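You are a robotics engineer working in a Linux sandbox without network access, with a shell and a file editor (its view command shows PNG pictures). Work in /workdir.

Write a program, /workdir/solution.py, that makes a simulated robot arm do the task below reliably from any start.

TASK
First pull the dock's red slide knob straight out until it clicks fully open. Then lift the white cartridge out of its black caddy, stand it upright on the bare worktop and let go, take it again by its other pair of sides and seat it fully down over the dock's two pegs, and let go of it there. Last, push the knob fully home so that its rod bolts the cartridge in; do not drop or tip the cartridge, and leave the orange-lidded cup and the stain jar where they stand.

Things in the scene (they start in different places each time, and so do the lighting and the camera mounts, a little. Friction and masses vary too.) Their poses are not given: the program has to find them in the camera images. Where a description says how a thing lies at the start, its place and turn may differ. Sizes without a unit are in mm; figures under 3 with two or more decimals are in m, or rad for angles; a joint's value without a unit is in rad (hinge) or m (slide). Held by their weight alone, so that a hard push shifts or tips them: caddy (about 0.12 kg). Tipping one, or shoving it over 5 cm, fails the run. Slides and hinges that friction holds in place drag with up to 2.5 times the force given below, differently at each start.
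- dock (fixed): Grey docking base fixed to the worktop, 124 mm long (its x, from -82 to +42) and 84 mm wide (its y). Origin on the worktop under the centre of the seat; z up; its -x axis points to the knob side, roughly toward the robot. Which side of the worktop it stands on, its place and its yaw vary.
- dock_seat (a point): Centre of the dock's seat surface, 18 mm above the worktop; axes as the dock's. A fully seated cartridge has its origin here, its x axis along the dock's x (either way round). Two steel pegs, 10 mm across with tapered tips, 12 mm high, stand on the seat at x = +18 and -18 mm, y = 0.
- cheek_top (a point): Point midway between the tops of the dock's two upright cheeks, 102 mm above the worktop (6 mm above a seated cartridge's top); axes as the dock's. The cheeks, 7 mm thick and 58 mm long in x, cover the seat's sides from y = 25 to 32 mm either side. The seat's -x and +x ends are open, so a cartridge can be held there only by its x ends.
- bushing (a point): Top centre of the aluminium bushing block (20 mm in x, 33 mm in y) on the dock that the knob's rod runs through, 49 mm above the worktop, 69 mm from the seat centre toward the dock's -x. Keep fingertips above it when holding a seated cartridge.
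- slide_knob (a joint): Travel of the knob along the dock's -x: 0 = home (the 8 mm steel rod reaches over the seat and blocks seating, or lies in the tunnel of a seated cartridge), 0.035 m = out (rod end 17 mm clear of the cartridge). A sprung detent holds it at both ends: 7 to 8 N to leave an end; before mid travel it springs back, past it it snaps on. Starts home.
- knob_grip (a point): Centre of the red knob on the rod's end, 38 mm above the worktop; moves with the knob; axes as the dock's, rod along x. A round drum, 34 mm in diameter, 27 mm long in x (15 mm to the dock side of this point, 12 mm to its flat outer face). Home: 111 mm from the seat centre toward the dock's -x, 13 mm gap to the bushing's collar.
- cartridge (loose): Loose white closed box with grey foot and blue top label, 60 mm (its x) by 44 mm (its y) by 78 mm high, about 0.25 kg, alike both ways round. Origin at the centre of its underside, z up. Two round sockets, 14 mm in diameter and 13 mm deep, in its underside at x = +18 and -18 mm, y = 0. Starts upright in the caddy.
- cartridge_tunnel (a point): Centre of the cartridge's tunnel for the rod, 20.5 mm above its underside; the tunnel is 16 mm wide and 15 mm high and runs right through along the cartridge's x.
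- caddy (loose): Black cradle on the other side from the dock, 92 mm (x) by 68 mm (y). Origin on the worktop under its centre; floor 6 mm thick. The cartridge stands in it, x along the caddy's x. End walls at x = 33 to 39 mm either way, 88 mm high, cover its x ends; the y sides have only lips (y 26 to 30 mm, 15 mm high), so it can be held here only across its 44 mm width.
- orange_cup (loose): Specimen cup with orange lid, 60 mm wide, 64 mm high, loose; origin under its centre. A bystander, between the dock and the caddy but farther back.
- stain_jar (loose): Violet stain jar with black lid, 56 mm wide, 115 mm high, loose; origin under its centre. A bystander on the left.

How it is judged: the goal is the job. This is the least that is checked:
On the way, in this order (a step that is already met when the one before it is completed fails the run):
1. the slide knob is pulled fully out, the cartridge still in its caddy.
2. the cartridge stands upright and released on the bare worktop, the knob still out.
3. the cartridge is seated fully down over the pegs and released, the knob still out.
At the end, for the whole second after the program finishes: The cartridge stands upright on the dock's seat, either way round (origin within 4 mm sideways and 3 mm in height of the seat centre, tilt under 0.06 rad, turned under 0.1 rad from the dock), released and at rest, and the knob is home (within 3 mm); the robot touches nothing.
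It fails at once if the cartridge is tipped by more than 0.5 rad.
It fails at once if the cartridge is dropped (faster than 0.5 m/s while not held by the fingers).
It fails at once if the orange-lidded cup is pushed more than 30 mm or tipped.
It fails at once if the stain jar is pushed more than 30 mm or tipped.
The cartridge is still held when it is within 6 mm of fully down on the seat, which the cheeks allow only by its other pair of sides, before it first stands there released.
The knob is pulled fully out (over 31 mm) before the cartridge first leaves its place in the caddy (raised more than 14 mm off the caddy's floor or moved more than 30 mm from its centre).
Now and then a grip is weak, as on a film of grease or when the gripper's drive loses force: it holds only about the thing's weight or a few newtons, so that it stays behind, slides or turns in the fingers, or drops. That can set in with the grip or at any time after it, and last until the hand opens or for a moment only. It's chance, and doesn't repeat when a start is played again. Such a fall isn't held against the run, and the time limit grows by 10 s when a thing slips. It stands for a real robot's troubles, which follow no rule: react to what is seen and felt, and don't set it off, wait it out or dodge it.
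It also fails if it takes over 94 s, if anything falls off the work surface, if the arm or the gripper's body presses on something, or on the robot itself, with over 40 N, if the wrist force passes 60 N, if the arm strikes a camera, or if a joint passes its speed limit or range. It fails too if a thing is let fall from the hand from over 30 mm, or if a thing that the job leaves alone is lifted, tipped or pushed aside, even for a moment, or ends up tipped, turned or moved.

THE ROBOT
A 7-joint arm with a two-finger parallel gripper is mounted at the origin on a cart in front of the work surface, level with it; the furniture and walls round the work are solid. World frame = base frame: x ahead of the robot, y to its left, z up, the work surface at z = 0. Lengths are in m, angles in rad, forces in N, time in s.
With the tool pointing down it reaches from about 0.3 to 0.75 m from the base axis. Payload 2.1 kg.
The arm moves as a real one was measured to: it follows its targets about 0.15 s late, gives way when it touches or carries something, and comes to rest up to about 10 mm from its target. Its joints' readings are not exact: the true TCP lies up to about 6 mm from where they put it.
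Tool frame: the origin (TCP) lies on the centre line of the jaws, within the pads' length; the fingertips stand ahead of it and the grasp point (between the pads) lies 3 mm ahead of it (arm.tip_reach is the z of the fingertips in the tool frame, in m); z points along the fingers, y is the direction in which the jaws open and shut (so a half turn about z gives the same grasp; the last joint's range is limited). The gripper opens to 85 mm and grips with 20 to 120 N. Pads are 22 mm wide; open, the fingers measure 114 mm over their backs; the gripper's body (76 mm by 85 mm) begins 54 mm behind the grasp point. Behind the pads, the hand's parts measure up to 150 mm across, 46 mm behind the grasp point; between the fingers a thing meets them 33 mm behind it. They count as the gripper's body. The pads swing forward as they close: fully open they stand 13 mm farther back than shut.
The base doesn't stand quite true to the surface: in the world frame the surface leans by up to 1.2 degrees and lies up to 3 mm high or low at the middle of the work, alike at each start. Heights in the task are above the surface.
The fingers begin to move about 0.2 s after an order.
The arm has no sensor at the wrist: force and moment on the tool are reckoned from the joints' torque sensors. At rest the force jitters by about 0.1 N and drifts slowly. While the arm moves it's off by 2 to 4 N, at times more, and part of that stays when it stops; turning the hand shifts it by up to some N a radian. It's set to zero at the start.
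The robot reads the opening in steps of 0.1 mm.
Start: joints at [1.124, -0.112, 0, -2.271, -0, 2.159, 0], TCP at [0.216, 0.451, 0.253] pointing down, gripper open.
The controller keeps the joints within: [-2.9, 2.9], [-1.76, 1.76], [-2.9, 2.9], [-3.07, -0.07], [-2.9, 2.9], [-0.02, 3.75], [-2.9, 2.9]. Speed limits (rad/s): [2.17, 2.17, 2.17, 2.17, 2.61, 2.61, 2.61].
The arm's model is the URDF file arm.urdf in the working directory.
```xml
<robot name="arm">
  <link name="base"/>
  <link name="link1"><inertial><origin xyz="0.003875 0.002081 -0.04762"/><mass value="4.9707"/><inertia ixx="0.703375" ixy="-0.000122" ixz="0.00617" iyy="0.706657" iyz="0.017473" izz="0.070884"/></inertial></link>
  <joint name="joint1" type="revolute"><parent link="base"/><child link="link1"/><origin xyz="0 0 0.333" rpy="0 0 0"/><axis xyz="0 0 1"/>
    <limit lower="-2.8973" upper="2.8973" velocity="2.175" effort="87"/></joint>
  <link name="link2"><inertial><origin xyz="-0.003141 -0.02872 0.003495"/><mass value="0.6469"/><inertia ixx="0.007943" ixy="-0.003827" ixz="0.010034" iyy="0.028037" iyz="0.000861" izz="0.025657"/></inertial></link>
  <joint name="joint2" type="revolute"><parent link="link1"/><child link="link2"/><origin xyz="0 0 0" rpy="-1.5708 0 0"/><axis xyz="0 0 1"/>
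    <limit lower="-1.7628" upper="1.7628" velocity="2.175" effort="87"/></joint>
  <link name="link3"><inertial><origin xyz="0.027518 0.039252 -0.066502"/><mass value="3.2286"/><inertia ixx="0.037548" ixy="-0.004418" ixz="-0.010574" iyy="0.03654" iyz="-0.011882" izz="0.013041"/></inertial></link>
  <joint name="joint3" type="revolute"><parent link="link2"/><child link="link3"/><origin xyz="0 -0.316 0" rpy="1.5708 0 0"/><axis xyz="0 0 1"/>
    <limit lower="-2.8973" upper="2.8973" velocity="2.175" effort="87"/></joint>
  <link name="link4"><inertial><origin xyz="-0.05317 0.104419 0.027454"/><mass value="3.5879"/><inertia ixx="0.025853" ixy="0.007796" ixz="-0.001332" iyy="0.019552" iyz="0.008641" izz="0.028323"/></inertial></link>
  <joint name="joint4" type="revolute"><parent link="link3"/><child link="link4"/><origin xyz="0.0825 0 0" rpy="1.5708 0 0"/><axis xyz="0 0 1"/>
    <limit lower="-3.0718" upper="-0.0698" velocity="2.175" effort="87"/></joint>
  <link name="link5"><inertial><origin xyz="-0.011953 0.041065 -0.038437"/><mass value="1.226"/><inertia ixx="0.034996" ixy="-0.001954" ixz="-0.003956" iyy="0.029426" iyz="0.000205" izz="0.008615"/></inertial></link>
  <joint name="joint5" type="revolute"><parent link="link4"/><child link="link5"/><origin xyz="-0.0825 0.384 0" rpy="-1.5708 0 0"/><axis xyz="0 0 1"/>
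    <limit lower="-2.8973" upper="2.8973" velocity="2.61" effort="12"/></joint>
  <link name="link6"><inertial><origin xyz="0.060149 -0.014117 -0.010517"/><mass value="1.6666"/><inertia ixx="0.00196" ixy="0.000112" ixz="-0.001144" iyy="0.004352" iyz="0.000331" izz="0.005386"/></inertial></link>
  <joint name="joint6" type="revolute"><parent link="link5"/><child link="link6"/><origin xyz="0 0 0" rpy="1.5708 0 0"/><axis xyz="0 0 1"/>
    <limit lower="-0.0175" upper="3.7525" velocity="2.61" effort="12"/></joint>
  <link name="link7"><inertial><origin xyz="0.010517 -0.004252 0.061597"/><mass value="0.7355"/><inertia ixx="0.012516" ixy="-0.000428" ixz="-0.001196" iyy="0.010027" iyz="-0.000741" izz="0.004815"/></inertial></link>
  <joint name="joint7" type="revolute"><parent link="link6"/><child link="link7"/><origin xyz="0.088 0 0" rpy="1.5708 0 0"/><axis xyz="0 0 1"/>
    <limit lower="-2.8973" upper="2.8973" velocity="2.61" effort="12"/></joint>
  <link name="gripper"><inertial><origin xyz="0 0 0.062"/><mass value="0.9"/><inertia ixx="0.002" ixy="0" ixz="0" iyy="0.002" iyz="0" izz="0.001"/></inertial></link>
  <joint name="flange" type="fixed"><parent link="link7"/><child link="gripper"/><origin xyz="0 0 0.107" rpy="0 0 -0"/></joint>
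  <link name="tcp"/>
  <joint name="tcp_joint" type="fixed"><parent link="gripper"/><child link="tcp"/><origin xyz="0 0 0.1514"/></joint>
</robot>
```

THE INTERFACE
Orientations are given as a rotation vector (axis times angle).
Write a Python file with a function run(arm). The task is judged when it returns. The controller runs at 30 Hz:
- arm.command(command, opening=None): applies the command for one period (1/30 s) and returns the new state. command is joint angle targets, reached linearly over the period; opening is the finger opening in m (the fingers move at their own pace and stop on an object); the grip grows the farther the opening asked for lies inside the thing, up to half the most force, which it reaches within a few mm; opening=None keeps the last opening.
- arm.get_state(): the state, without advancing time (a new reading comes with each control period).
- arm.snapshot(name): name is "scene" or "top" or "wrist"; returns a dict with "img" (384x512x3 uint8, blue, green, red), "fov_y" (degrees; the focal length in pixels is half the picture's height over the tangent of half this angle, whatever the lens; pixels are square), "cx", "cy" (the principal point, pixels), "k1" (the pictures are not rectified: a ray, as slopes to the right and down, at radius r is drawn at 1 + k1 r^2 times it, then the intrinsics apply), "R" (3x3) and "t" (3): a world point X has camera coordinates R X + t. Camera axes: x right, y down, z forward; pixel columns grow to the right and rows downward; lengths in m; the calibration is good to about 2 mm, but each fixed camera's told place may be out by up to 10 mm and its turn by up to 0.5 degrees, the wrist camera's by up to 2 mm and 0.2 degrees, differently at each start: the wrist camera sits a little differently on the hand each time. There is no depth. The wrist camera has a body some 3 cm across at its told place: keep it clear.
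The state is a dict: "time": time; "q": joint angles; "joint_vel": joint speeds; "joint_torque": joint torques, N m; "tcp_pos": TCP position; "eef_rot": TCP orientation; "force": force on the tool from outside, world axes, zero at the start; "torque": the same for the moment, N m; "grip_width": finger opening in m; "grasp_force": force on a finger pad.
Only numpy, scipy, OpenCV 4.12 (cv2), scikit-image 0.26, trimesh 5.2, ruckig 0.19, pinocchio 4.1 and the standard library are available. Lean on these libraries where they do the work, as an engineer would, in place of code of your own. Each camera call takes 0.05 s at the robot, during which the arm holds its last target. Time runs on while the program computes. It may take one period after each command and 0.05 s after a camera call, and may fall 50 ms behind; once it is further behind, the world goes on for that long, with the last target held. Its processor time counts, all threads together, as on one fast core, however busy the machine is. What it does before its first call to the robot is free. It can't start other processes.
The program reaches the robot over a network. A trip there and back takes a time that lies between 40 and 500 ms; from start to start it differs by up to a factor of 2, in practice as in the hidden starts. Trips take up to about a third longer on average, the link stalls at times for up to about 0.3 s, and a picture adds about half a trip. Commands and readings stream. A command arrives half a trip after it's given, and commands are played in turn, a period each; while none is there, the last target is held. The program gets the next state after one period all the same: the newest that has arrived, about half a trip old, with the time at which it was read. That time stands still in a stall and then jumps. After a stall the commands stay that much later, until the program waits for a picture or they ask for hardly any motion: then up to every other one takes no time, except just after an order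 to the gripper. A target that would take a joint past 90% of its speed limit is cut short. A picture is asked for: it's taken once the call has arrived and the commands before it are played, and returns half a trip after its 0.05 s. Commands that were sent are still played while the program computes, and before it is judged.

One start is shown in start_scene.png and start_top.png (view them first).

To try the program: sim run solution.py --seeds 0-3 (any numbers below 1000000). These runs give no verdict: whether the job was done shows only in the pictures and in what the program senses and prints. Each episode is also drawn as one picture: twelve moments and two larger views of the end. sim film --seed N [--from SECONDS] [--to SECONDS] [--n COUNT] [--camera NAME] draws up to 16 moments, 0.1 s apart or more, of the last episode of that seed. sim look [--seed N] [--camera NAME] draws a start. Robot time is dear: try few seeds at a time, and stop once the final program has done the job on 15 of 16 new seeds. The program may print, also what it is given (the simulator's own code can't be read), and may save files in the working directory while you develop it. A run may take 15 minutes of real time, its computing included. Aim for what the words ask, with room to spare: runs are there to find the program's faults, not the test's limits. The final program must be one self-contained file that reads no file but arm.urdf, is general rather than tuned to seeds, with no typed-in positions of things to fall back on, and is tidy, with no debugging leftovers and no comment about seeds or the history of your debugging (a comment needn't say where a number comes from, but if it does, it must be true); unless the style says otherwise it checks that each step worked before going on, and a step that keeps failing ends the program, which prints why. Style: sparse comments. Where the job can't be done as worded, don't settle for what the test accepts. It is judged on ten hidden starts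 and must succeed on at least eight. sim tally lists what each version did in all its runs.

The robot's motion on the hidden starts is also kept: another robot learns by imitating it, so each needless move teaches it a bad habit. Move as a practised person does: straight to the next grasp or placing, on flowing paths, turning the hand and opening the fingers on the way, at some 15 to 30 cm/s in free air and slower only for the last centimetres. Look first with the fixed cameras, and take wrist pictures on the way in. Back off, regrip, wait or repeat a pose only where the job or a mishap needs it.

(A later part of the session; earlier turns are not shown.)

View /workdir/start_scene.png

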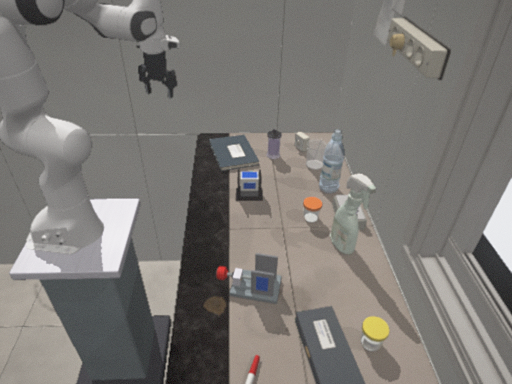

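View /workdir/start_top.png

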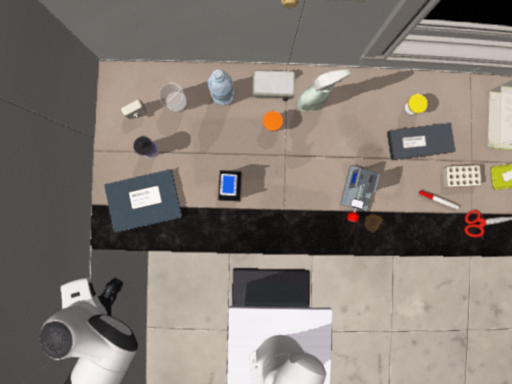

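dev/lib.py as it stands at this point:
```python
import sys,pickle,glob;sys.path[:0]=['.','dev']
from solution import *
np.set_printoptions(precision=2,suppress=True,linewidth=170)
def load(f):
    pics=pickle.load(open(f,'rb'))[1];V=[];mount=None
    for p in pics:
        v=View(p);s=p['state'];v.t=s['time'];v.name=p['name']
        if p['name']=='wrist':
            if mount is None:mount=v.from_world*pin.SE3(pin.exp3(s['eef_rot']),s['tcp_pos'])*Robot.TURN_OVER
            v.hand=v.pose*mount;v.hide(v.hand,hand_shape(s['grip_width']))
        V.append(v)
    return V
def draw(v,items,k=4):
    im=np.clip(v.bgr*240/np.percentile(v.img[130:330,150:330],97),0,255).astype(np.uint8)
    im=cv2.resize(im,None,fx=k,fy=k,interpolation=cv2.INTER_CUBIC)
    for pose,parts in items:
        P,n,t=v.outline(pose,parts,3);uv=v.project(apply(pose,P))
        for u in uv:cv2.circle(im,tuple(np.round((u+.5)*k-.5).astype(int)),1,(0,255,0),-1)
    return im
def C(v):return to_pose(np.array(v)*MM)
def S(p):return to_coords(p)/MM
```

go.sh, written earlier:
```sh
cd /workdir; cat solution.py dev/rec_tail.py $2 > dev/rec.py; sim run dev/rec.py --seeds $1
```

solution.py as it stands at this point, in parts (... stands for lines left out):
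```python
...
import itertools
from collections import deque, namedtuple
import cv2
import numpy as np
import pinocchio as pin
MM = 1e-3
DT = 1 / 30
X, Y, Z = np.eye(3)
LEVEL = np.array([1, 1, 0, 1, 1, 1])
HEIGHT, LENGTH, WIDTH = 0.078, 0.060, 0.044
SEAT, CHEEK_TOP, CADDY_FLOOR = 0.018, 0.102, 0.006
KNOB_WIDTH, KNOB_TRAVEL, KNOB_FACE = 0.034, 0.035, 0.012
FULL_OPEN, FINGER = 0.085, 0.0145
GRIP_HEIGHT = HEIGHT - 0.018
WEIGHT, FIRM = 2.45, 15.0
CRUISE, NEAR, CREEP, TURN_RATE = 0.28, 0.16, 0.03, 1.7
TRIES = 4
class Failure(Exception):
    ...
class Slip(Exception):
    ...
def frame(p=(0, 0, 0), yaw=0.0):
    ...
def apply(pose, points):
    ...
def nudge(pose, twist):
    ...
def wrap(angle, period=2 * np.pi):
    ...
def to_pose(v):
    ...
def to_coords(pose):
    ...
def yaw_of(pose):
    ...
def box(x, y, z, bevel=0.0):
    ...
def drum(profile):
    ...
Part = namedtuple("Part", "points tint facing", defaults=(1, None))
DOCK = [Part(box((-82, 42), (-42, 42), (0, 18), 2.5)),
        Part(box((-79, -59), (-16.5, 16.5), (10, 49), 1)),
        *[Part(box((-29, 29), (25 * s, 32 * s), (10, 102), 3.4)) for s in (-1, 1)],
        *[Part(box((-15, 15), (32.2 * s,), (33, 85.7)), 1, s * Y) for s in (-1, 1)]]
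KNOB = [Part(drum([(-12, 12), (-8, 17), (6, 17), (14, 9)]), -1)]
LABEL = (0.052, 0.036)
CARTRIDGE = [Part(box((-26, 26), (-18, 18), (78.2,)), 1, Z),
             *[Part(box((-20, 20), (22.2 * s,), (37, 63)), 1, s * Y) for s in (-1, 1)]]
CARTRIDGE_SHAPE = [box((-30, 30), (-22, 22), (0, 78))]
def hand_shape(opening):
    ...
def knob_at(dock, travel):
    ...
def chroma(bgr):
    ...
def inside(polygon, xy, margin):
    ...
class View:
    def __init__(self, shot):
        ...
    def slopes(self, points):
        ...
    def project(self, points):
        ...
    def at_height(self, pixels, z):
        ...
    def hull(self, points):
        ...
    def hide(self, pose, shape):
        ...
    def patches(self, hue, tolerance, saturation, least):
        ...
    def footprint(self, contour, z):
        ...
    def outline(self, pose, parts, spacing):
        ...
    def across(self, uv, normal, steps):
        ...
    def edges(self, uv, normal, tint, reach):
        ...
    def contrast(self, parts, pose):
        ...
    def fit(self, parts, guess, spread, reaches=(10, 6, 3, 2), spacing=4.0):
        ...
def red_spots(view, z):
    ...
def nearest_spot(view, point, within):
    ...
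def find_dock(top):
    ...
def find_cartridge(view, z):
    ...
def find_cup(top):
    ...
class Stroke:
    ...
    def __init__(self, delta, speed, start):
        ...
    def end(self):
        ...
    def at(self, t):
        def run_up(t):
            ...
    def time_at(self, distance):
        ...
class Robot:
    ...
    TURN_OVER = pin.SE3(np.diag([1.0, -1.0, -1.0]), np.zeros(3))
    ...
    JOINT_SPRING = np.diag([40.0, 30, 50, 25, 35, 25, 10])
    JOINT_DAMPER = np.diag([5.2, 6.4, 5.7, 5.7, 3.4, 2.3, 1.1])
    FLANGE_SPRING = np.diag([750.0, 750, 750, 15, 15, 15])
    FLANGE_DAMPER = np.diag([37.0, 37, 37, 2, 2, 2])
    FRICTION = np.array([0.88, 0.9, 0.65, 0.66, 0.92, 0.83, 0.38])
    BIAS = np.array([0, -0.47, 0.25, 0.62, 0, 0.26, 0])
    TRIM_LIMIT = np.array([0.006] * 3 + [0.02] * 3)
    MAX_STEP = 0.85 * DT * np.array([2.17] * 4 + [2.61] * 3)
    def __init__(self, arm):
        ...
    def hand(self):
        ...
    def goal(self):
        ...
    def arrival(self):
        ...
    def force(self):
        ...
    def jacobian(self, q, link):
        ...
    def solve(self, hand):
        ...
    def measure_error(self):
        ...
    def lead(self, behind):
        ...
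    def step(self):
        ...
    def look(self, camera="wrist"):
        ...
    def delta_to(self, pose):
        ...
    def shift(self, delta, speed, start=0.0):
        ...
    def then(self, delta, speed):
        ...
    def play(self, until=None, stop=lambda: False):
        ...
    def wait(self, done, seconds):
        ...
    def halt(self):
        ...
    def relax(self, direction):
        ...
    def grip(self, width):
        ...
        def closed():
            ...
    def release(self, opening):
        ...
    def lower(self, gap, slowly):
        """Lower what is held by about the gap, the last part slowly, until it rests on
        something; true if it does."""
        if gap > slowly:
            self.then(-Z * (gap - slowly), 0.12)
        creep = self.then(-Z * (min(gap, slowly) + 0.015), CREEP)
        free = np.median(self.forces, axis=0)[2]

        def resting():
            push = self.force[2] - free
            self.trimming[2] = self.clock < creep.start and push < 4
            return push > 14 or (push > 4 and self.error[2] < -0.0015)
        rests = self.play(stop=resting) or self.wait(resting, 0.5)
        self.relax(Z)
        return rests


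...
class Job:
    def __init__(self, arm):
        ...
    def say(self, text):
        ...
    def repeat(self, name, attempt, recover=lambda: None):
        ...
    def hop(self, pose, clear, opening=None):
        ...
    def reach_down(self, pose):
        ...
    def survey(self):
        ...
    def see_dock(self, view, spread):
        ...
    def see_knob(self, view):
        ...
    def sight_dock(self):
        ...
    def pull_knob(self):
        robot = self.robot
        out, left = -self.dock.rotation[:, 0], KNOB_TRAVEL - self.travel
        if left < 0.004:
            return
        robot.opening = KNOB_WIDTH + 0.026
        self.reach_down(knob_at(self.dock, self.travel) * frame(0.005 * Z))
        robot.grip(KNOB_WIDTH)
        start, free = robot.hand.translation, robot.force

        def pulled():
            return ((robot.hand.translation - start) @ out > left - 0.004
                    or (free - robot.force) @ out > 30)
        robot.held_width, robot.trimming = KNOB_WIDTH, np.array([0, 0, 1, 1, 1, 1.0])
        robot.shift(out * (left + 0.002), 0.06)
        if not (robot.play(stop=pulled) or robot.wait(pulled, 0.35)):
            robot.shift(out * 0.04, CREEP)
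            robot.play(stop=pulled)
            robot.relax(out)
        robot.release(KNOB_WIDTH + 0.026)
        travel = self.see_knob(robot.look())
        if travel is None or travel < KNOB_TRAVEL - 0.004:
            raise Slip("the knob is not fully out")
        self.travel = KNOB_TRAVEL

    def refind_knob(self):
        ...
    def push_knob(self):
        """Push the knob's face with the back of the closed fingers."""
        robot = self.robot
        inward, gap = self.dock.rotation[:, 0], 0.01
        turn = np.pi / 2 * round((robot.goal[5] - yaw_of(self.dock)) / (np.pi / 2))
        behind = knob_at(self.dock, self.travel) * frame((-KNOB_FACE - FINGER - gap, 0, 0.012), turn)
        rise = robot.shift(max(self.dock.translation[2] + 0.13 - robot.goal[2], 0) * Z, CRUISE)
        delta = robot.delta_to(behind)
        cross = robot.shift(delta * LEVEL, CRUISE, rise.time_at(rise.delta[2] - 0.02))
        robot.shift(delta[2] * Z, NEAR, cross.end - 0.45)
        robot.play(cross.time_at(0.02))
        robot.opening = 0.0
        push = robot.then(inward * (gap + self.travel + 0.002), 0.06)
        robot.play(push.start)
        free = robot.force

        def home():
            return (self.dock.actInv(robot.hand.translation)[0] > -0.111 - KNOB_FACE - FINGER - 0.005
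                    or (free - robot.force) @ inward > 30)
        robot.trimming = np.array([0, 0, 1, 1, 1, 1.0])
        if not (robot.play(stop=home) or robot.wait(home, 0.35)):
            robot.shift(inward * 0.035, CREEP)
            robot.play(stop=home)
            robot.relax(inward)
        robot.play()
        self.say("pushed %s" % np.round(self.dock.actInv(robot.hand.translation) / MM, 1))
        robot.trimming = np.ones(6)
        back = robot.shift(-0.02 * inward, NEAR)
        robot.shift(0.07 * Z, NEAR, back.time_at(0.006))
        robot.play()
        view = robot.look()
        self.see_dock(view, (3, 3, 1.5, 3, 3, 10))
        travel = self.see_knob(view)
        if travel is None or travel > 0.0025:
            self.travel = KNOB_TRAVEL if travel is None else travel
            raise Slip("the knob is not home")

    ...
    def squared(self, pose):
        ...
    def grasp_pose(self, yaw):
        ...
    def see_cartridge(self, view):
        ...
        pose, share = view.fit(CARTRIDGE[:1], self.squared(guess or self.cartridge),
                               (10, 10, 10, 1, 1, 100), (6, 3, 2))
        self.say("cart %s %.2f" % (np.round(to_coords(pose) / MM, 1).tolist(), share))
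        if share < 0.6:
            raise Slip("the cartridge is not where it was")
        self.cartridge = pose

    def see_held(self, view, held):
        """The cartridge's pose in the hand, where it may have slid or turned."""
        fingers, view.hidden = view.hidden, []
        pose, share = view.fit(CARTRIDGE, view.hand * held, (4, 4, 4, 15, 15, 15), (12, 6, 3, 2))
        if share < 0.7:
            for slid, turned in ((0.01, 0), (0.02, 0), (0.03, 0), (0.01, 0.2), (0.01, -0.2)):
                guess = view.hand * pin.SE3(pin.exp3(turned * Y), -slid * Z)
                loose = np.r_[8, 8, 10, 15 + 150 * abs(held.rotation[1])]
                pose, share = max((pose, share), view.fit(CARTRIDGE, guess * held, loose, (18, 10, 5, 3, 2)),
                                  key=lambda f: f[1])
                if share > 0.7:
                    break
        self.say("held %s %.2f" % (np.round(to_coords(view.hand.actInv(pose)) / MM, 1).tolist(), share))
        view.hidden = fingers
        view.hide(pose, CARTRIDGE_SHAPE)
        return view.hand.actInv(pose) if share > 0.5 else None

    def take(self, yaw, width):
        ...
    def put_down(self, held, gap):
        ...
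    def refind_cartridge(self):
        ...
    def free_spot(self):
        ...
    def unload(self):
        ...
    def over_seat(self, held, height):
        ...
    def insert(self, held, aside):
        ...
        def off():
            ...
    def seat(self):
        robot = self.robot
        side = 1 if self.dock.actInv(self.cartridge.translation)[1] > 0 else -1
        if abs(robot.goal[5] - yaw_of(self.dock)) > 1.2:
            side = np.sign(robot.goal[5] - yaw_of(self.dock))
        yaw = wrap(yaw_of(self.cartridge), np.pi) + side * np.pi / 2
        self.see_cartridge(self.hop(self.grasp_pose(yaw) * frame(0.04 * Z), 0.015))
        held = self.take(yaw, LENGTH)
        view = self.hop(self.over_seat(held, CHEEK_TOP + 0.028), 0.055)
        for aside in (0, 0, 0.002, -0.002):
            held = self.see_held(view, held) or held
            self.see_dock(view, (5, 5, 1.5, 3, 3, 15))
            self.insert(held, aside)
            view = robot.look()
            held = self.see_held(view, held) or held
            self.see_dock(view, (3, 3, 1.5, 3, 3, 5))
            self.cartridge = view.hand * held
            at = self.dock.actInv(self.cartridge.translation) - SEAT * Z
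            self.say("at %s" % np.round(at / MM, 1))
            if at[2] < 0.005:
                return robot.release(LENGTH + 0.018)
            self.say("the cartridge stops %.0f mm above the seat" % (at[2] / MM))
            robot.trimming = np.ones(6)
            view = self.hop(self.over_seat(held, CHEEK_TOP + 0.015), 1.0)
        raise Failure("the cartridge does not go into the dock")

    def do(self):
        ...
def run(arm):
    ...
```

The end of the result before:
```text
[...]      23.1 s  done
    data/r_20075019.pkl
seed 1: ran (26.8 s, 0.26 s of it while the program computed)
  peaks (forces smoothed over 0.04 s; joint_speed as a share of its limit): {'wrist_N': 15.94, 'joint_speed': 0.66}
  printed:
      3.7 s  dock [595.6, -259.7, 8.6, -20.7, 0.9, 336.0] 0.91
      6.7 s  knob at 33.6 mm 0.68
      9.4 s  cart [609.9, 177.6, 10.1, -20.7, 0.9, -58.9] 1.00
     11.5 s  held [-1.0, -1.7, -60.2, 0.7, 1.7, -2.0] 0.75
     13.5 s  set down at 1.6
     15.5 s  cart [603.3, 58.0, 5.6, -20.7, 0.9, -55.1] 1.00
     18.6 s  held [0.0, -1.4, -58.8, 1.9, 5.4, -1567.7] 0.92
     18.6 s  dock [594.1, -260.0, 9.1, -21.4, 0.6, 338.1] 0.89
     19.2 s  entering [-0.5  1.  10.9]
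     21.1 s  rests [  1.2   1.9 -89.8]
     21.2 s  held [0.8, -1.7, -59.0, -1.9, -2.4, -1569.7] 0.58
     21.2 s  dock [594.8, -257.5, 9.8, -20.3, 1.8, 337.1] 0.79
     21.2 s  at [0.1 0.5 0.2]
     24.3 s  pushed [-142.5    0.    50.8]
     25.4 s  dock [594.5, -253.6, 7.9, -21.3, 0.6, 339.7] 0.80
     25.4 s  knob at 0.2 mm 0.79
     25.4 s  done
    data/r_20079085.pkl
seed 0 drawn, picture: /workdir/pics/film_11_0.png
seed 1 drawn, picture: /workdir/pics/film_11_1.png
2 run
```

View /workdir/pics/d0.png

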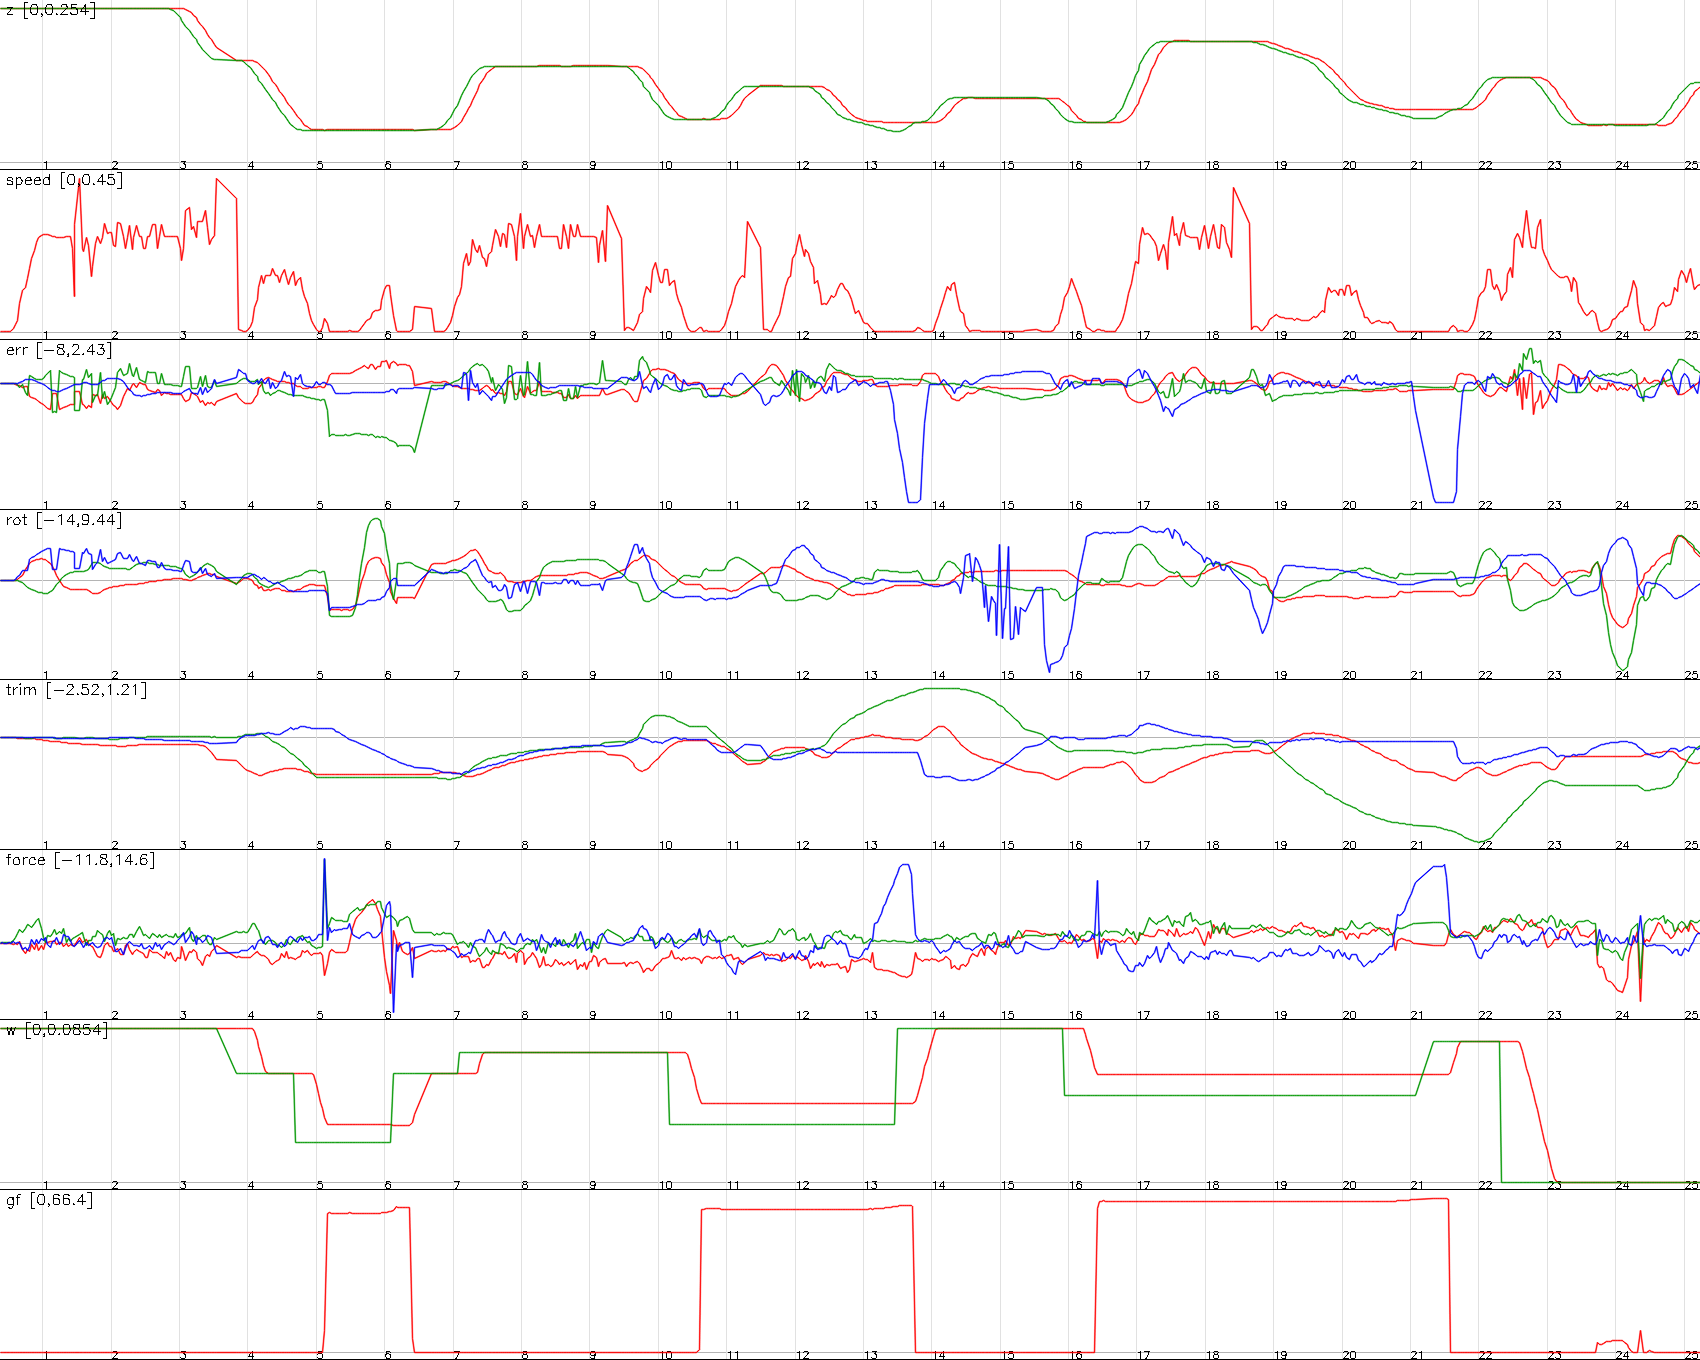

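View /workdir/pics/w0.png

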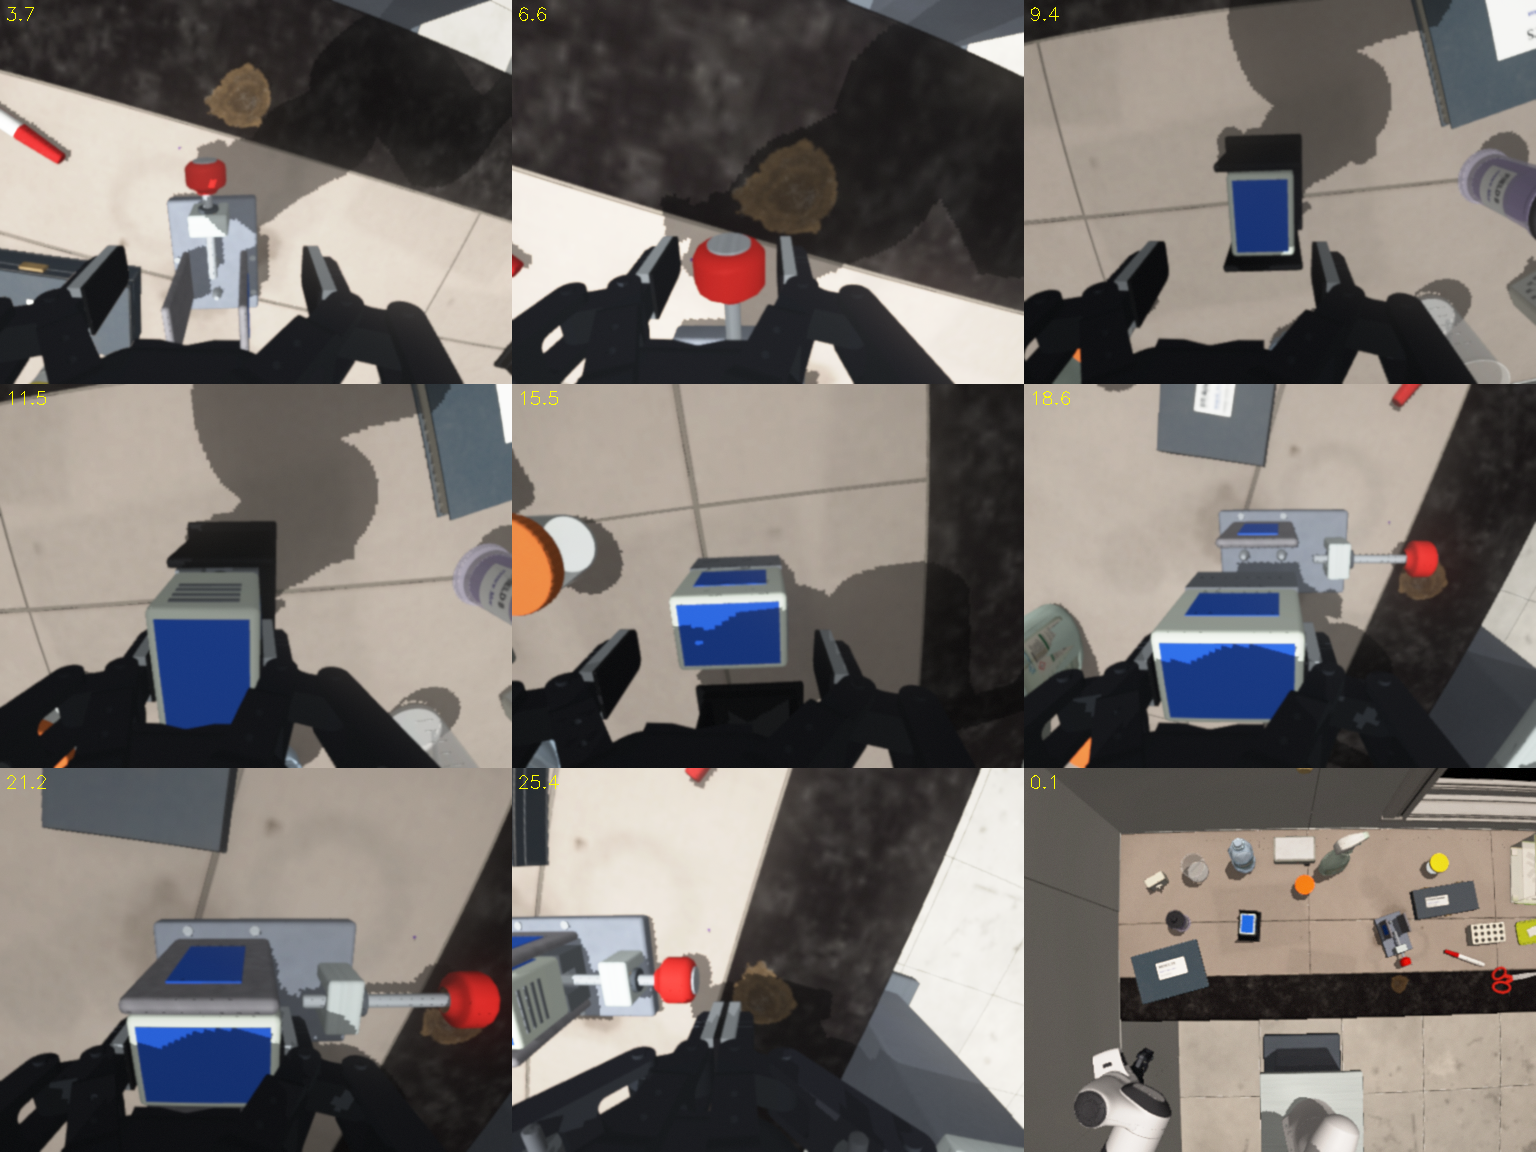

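```bash
cd /workdir; cat > dev/t4.py <<'E'
from lib import *
for f,d,t0 in (('data/r_20079085.pkl',[594.8,-257.5,9.8,-20.3,1.8,337.1],23.3),('data/r_20075019.pkl',[581.7,83.1,6.3,-22.5,-4.6,-314.2],20.9)):
    log=pickle.load(open(f,'rb'))[0];d=C(d)
    for q,s in log[::2]:
        if t0<s['time']<t0+1.3:print(s['time'],d.actInv(s['tcp_pos'])/MM,d.rotation.T@s['force'],round(s['grasp_force'],1),s['grip_width'])
E
python dev/t4.py; sim film --seed 0 --from 18.5 --to 23.5 --n 12 --camera scene
```

View /workdir/pics/film_11_0.png

```text
23.3333 [-183.24    0.43   73.93] [2.12 1.96 1.09] 0.0 0.0
23.3833 [-182.96    0.48   66.14] [3.18 1.87 0.21] 0.0 0.0
23.4583 [-182.66    0.61   56.57] [ 3.33  2.78 -0.28] 0.0 0.0
23.525 [-182.03    0.38   51.43] [ 2.51  3.12 -0.39] 0.0 0.0
23.6 [-179.52   -0.05   49.36] [ 2.15  3.41 -0.18] 0.0 0.0
23.6667 [-175.53   -0.58   49.42] [2.59 2.63 0.05] 0.0 0.0
23.7333 [-171.85   -0.43   49.62] [-4.06 -0.78  0.61] 4.3 -0.0
23.8 [-171.69   -0.6    49.71] [-3.7   1.83  0.9 ] 3.2 -0.0
23.8667 [-171.46   -0.58   49.76] [-6.28  1.09  1.45] 4.4 -0.0
23.925 [-170.7    -0.6    49.85] [-6.75  0.85  0.19] 4.6 -0.0
24.0 [-168.25   -0.64   49.91] [-7.67  1.24  0.83] 5.1 -0.0
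24.0667 [-165.02   -0.69   49.99] [-8.8   0.2  -0.07] 5.1 -0.0
24.1333 [-160.94   -0.79   50.05] [-7.55  0.87 -0.01] 4.2 -0.0
24.1917 [-156.07   -0.85   50.12] [-2.66  1.1  -0.16] 1.9 -0.0
24.2583 [-148.     -0.57   50.48] [1.02 2.39 1.37] 0.0 -0.0
24.325 [-139.7     0.6    50.95] [3.03 2.54 0.42] 0.0 0.0
24.4 [-137.87    0.7    50.88] [ 1.51  1.2  -0.22] 0.0 -0.0
24.4583 [-137.99    0.36   50.94] [ 1.7   3.23 -0.5 ] 0.0 0.0
24.525 [-137.8     0.28   50.86] [ 2.35  3.23 -0.41] 0.0 -0.0
24.5917 [-139.03    0.1    50.29] [ 4.04  2.99 -0.31] 0.0 0.0
20.95 [-183.3    -0.51   60.7 ] [ 0.45 -9.41 -1.96] 0.0 0.0
21.0167 [-182.88    0.07   53.59] [ 0.24 -9.08 -0.98] 0.0 0.0
21.0833 [-181.18    0.47   49.78] [ 0.11 -9.97 -0.79] 0.0 0.0
21.15 [-177.82    0.75   48.69] [ 0.31 -9.72 -0.3 ] 0.0 0.0
21.2167 [-173.6     0.95   48.78] [ 0.4  -9.29  0.68] 0.0 0.0
21.2833 [-171.98    0.94   48.77] [-6.19 -9.67  5.15] 3.1 -0.0
21.3417 [-171.83    0.75   49.01] [-7.76 -7.27  1.29] 3.8 -0.0
21.4167 [-171.47    0.76   49.04] [-9.48 -8.04  3.84] 4.7 -0.0
21.4833 [-170.18    0.65   49.2 ] [-10.71  -6.87   1.33] 5.0 -0.0
21.55 [-167.89    0.55   49.21] [-11.04  -6.83   1.58] 5.5 -0.0
21.6167 [-164.77    0.43   49.27] [-10.81  -7.4    0.79] 5.5 -0.0
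21.6833 [-160.85    0.33   49.33] [-9.13 -7.59 -0.65] 4.6 -0.0
21.7417 [-156.27    0.17   49.36] [-5.35 -6.91 -2.61] 2.5 -0.0
21.8167 [-147.76   -0.12   49.96] [ 1.32 -7.8  -0.59] 0.0 -0.0
21.8833 [-140.12   -0.66   51.13] [ 1.94 -9.73  0.63] 0.0 0.0
21.95 [-137.15   -1.34   51.48] [-4.77 -6.31  1.52] 3.2 -0.0
22.0083 [-137.47   -0.83   51.33] [-0.79 -9.82  0.04] 0.7 -0.0
22.0833 [-137.53   -0.8    51.05] [-0.38 -9.68  1.01] 0.5 -0.0
22.15 [-138.49   -0.62   50.46] [ 1.75 -9.56 -0.04] 0.0 0.0
22.15 [-138.49   -0.62   50.46] [ 1.75 -9.56 -0.04] 0.0 0.0
22.15 [-138.49   -0.62   50.46] [ 1.75 -9.56 -0.04] 0.0 0.0
picture: /workdir/pics/part_0_0.png
```

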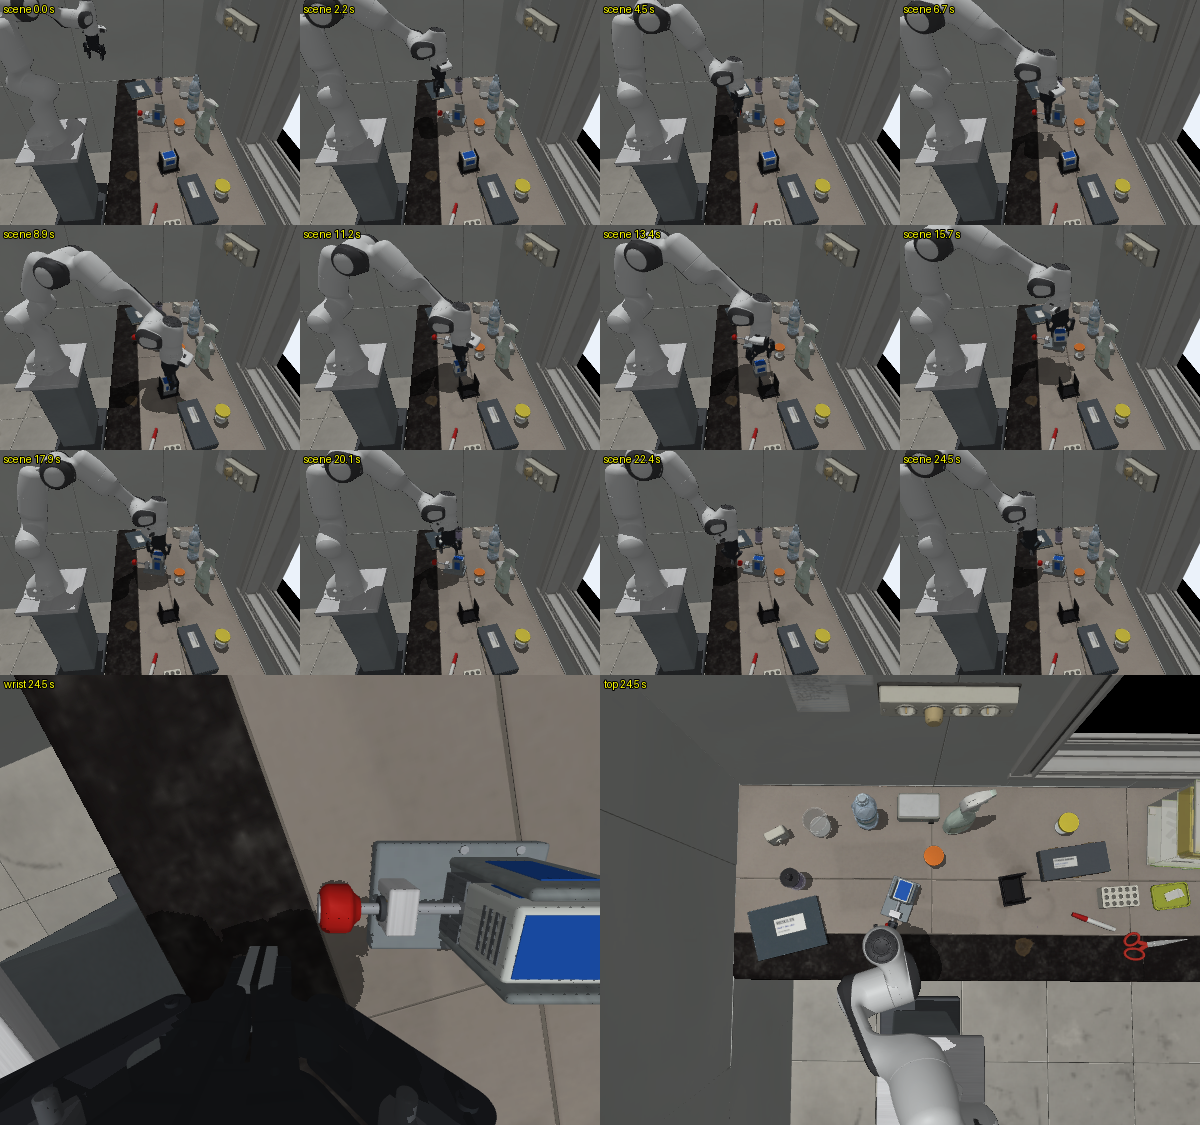

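```bash
cd /workdir; python - <<'E'
s=open('solution.py').read()
def rep(a,b):
    global s
    assert s.count(a)==1,(s.count(a),a);s=s.replace(a,b)
rep('''        free = np.median(self.forces, axis=0)[2]

        def resting():
            push = self.force[2] - free
            self.trimming[2] = self.clock < creep.start and push < 4
            return push > 14 or (push > 4 and self.error[2] < -0.0015)
''','''        free = np.median(self.forces, axis=0)[2]
        track = deque(maxlen=4)

        def resting():
            push = self.force[2] - free
            self.trimming[2] = self.clock < creep.start and push < 4
            track.append((self.state["time"], self.state["tcp_pos"][2]))
            lapse, sunk = np.ptp(track, axis=0)
            return push > 14 or (push > 4 and lapse > 0.08 and sunk < 0.005 * lapse)
''')
rep('''    def see_held(self, view, held):
        """The cartridge's pose in the hand, where it may have slid or turned."""
        fingers, view.hidden = view.hidden, []
        pose, share = view.fit(CARTRIDGE, view''','''    def see_held(self, view, held, labels=CARTRIDGE):
        """The cartridge's pose in the hand, where it may have slid or turned."""
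        fingers, view.hidden = view.hidden, view.hidden[:1]
        pose, share = view.fit(labels, view''')
rep("view.fit(CARTRIDGE, guess * held, loose","view.fit(labels, guess * held, loose")
rep('''            held = self.see_held(view, held) or held
            self.see_dock(view, (3, 3''','''            held = self.see_held(view, held, CARTRIDGE[:1]) or held
            self.see_dock(view, (3, 3''')
rep("travel < KNOB_TRAVEL - 0.004","travel < KNOB_TRAVEL - 0.007")
rep('''        view = robot.look()
        self.see_dock(view, (3, 3, 1.5, 3, 3, 10))
        travel = self.see_knob(view)
''','''        view = robot.look()
        view.hide(self.dock * frame(SEAT * Z), CARTRIDGE_SHAPE)
        self.travel = 0.0
        self.see_dock(view, (3, 3, 1.5, 3, 3, 10))
        travel = self.see_knob(view)
''')
open('solution.py','w').write(s)
E
bash dev/go.sh 2-9
```

```text
seed 2: stopped at 12.49 s: the arm or the gripper's body pressed on something with over 40 N (gripper body on spray_bottle_c1) (12.49 s, 0.08 s of it while the program computed)
  peaks (forces smoothed over 0.04 s; joint_speed as a share of its limit): {'wrist_N': 36.06, 'joint_speed': 0.66}
  printed:
      2.5 s  dock [666.2, 174.5, 4.7, -14.4, -1.9, -267.0] 0.93
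      5.3 s  knob at 37.1 mm 0.67
      7.8 s  cart [685.9, -181.0, 13.0, -14.4, -2.0, -340.7] 1.00
      9.8 s  held [-0.9, 0.0, -58.7, 2.9, -2.0, -2.1] 0.90
     10.6 s  set down at 62.8
seed 3: ran (26.05 s, 0.07 s of it while the program computed)
  peaks (forces smoothed over 0.04 s; joint_speed as a share of its limit): {'wrist_N': 14.05, 'joint_speed': 0.66}
  printed:
      3.6 s  dock [619.0, -235.1, 9.0, -24.1, 1.3, 78.6] 0.95
      6.6 s  knob at 33.7 mm 0.70
      9.1 s  cart [619.3, 136.9, 10.4, -24.1, 1.3, -252.8] 1.00
     11.1 s  held [-1.4, -0.4, -59.4, -0.2, -2.3, -0.2] 0.89
     12.9 s  set down at 1.9
     14.9 s  cart [587.9, 20.1, 6.4, -24.1, 1.3, -248.9] 1.00
     18.1 s  held [-1.1, -0.2, -59.5, -1.6, 0.3, -1563.3] 0.94
     18.1 s  dock [618.3, -237.4, 9.9, -25.3, 1.2, 78.2] 0.94
     18.6 s  entering [-0.9  0.9  9.4]
     20.4 s  rests [  1.1   2.4 -90. ]
     20.5 s  held [-0.6, -0.3, -59.7, -2.4, -3.0, -1564.5] 0.90
     20.5 s  dock [618.8, -235.1, 10.5, -25.8, 1.0, 80.6] 0.82
     20.5 s  at [ 0.5  0.5 -0. ]
     23.6 s  pushed [-140.8   -0.    51.4]
     24.7 s  dock [619.5, -231.1, 8.7, -27.5, -0.2, 86.2] 0.90
     24.7 s  knob at 0.3 mm 0.80
     24.7 s  done
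    data/r_20195307.pkl
seed 4: ran (25.17 s, 0.07 s of it while the program computed)
  peaks (forces smoothed over 0.04 s; joint_speed as a share of its limit): {'wrist_N': 13.31, 'joint_speed': 0.66}
  printed:
      2.2 s  dock [639.1, 229.3, 3.0, -16.4, -6.5, -271.6] 0.98
      5.6 s  knob at 37.7 mm 0.68
      8.2 s  cart [611.4, -176.4, 12.0, -16.4, -6.5, -238.9] 1.00
     10.1 s  held [-0.9, -0.2, -59.6, 2.9, -0.0, 1.1] 0.88
     11.8 s  set down at -0.4
     13.8 s  cart [638.5, -58.9, 5.4, -16.4, -6.5, -239.2] 1.00
     16.8 s  held [-1.4, -0.2, -58.9, 1.9, -2.7, 1572.0] 0.91
     16.8 s  dock [636.5, 224.8, 2.6, -18.5, -6.5, -271.9] 0.88
     17.9 s  entering [-0.3 -1.2 -0.5]
     19.6 s  rests [ -0.6   2.1 -90.8]
     19.7 s  held [-1.2, -0.2, -58.8, 2.9, -4.8, 1572.6] 0.87
     19.7 s  dock [635.2, 227.5, 2.6, -19.8, -6.5, -271.1] 0.89
     19.7 s  at [ 1.5 -0.5  0.2]
     22.8 s  pushed [-140.1   -1.1   51.2]
     23.8 s  dock [638.1, 232.3, 4.2, -19.7, -6.4, -269.2] 0.76
     23.8 s  knob at -0.1 mm 0.73
     23.8 s  done
    data/r_20196464.pkl
seed 5: ran (25.67 s, 0.08 s of it while the program computed)
  peaks (forces smoothed over 0.04 s; joint_speed as a share of its limit): {'wrist_N': 16.48, 'joint_speed': 0.66}
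  printed:
      3.5 s  dock [501.9, -251.5, 7.4, -22.6, 7.1, -128.7] 0.90
      6.5 s  knob at 34.9 mm 0.64
      9.1 s  cart [557.0, 176.7, 7.4, -22.6, 7.0, -347.2] 1.00
     11.0 s  held [-0.8, -0.2, -59.3, -0.8, -3.1, -4.1] 0.88
     12.7 s  set down at 1.9
     14.7 s  cart [515.9, 62.2, 3.1, -22.7, 7.0, -342.0] 1.00
     17.8 s  held [-1.5, -0.1, -59.5, -4.1, 4.0, -1571.4] 0.91
     17.8 s  dock [500.8, -255.4, 8.5, -23.7, 7.3, -124.2] 0.82
     18.4 s  entering [-0.6  0.3  8.1]
     20.1 s  rests [  0.7   2.6 -91.3]
     20.2 s  held [-0.9, -0.0, -59.6, -3.5, -1.5, -1571.2] 0.87
     20.2 s  dock [501.8, -253.0, 8.4, -22.5, 7.1, -121.0] 0.79
     20.2 s  at [-0.1  0.5 -0.3]
     23.2 s  pushed [-140.2   -0.6   51.6]
     24.3 s  dock [503.4, -249.8, 6.9, -22.0, 6.9, -120.1] 0.79
     24.3 s  knob at 0.8 mm 0.76
     24.3 s  done
    data/r_20194125.pkl
seed 6: ran (26.45 s, 0.21 s of it while the program computed)
  peaks (forces smoothed over 0.04 s; joint_speed as a share of its limit): {'wrist_N': 11.6, 'joint_speed': 0.66}
  printed:
      2.7 s  dock [667.4, 189.7, 5.8, -18.1, -5.2, -66.0] 0.96
      5.6 s  knob at 36.4 mm 0.69
      8.1 s  cart [693.7, -179.4, 15.2, -18.1, -5.2, -135.5] 1.00
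     10.1 s  held [-0.1, 0.2, -59.0, -0.0, 0.2, 1.2] 0.89
     12.5 s  set down at -1.1
     14.9 s  cart [630.6, -50.3, 8.0, -18.1, -5.2, -135.4] 1.00
     17.8 s  held [-0.4, 0.2, -58.6, 0.5, 0.5, 1570.5] 0.95
     17.8 s  dock [665.2, 184.3, 5.7, -19.4, -5.6, -67.8] 0.95
     18.5 s  entering [-1.1 -1.1  6.6]
     20.4 s  rests [ -0.1   2.4 -90.6]
     20.7 s  held [-0.3, 0.2, -58.6, -0.2, -0.6, 1569.6] 0.91
     20.7 s  dock [664.2, 187.2, 5.9, -21.0, -5.9, -67.7] 0.93
     20.7 s  at [ 1.  -0.8  0.2]
     23.8 s  pushed [-140.5   -1.2   51.4]
     24.9 s  dock [666.4, 192.1, 7.2, -21.2, -5.7, -65.2] 0.83
     24.9 s  knob at 0.1 mm 0.77
     24.9 s  done
    data/r_20225450.pkl
seed 7: ran (26.39 s)
  peaks (forces smoothed over 0.04 s; joint_speed as a share of its limit): {'wrist_N': 16.52, 'joint_speed': 0.66}
  printed:
      3.4 s  dock [501.1, -221.3, 9.8, -32.5, -4.5, -174.3] 0.79
      6.3 s  knob at 33.8 mm 0.62
      8.6 s  cart [526.7, 170.7, 8.8, -32.5, -4.6, 269.5] 1.00
     10.7 s  held [-0.9, -1.0, -59.3, 0.4, -2.9, 1.7] 0.89
     12.6 s  set down at 2.5
     15.1 s  cart [558.8, 53.6, 5.6, -32.5, -4.5, 268.5] 1.00
     18.1 s  held [0.9, -1.1, -58.8, -4.3, -4.8, -1564.6] 0.95
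     18.1 s  dock [500.4, -222.6, 10.5, -31.9, -4.5, -165.0] 0.86
     19.0 s  entering [0.4 1.2 0.5]
     20.7 s  rests [ -0.5   3.  -92.3]
     20.9 s  held [1.1, -1.2, -58.7, -5.4, -6.6, -1565.3] 0.90
     20.9 s  dock [501.4, -220.0, 9.7, -31.3, -4.7, -161.9] 0.70
     20.9 s  at [-1.   0.2 -0.6]
     24.0 s  pushed [-142.3   -1.1   51.1]
     25.1 s  dock [503.0, -216.7, 8.4, -30.4, -4.5, -164.4] 0.77
     25.1 s  knob at 0.1 mm 0.70
     25.1 s  done
    data/r_20235809.pkl
seed 8: ran (26.0 s, 0.05 s of it while the program computed)
  peaks (forces smoothed over 0.04 s; joint_speed as a share of its limit): {'wrist_N': 15.27, 'joint_speed': 0.66}
  printed:
      2.1 s  dock [565.6, 267.1, 1.1, -13.2, -6.0, 225.2] 0.90
      5.8 s  knob at 38.6 mm 0.66
      8.3 s  cart [599.5, -183.0, 13.1, -13.2, -6.1, -93.1] 1.00
     10.3 s  held [-0.6, -1.1, -58.6, 1.3, -0.3, -0.2] 0.90
     12.3 s  set down at 0.0
     14.7 s  cart [598.7, -62.2, 6.8, -13.3, -6.1, -97.8] 1.00
     18.0 s  held [-0.9, -1.0, -58.2, 1.8, -3.6, 1569.8] 0.93
     18.0 s  dock [562.4, 262.0, 1.6, -15.2, -6.7, 219.5] 0.92
     18.6 s  entering [-1.7  0.1 11.4]
     20.2 s  rests [  0.2   2.1 -88.8]
     20.4 s  held [-0.7, -1.1, -58.2, 1.1, -6.4, 1569.7] 0.92
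     20.4 s  dock [561.0, 264.3, 3.0, -16.0, -7.1, 219.6] 0.88
     20.4 s  at [ 0.9 -0.8  0.6]
     23.5 s  pushed [-141.1   -0.7   51.4]
     24.6 s  dock [562.4, 268.9, 4.1, -18.0, -7.3, 223.3] 0.67
     24.6 s  knob at 1.1 mm 0.72
     24.6 s  done
    data/r_20247072.pkl
seed 9: ran (24.97 s)
  peaks (forces smoothed over 0.04 s; joint_speed as a share of its limit): {'wrist_N': 13.66, 'joint_speed': 0.66}
  printed:
      3.1 s  dock [627.8, -58.2, 5.4, -18.6, 0.8, 215.0] 0.93
      6.0 s  knob at 33.8 mm 0.69
      8.3 s  cart [638.6, 275.2, 8.7, -18.6, 0.8, 335.3] 1.00
     10.3 s  held [-0.3, 0.4, -58.9, 1.0, 1.2, -1.9] 0.90
     12.1 s  set down at 2.7
     14.2 s  cart [677.7, 161.7, 5.0, -18.7, 0.8, 342.8] 1.00
     17.0 s  held [-1.9, 0.1, -58.4, -5.8, 19.1, -1571.4] 0.95
     17.0 s  dock [625.7, -61.6, 6.1, -18.4, 0.8, 215.7] 0.83
     17.6 s  entering [-0.3  0.5 13.9]
     19.0 s  rests [  0.8   1.4 -81.5]
     19.2 s  held [-1.7, 0.5, -65.5, -1.6, 10.9, -1568.9] 0.94
     19.2 s  dock [625.8, -58.9, 7.7, -18.4, 1.4, 218.2] 0.83
     19.2 s  at [-0.5 -0.9  0.6]
     22.4 s  pushed [-140.3    0.3   51.8]
     23.6 s  dock [626.6, -54.2, 5.4, -19.6, 0.0, 224.8] 0.88
     23.6 s  knob at -0.0 mm 0.75
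     23.6 s  done
    data/r_20250223.pkl
seed 2 drawn, picture: /workdir/pics/film_19_2.png
seed 3 drawn, picture: /workdir/pics/film_19_3.png
seed 4 drawn, picture: /workdir/pics/film_19_4.png
seed 5 drawn, picture: /workdir/pics/film_19_5.png
seed 6 drawn, picture: /workdir/pics/film_19_6.png
seed 7 drawn, picture: /workdir/pics/film_19_7.png
seed 8 drawn, picture: /workdir/pics/film_19_8.png
seed 9 drawn, picture: /workdir/pics/film_19_9.png
8 run
```

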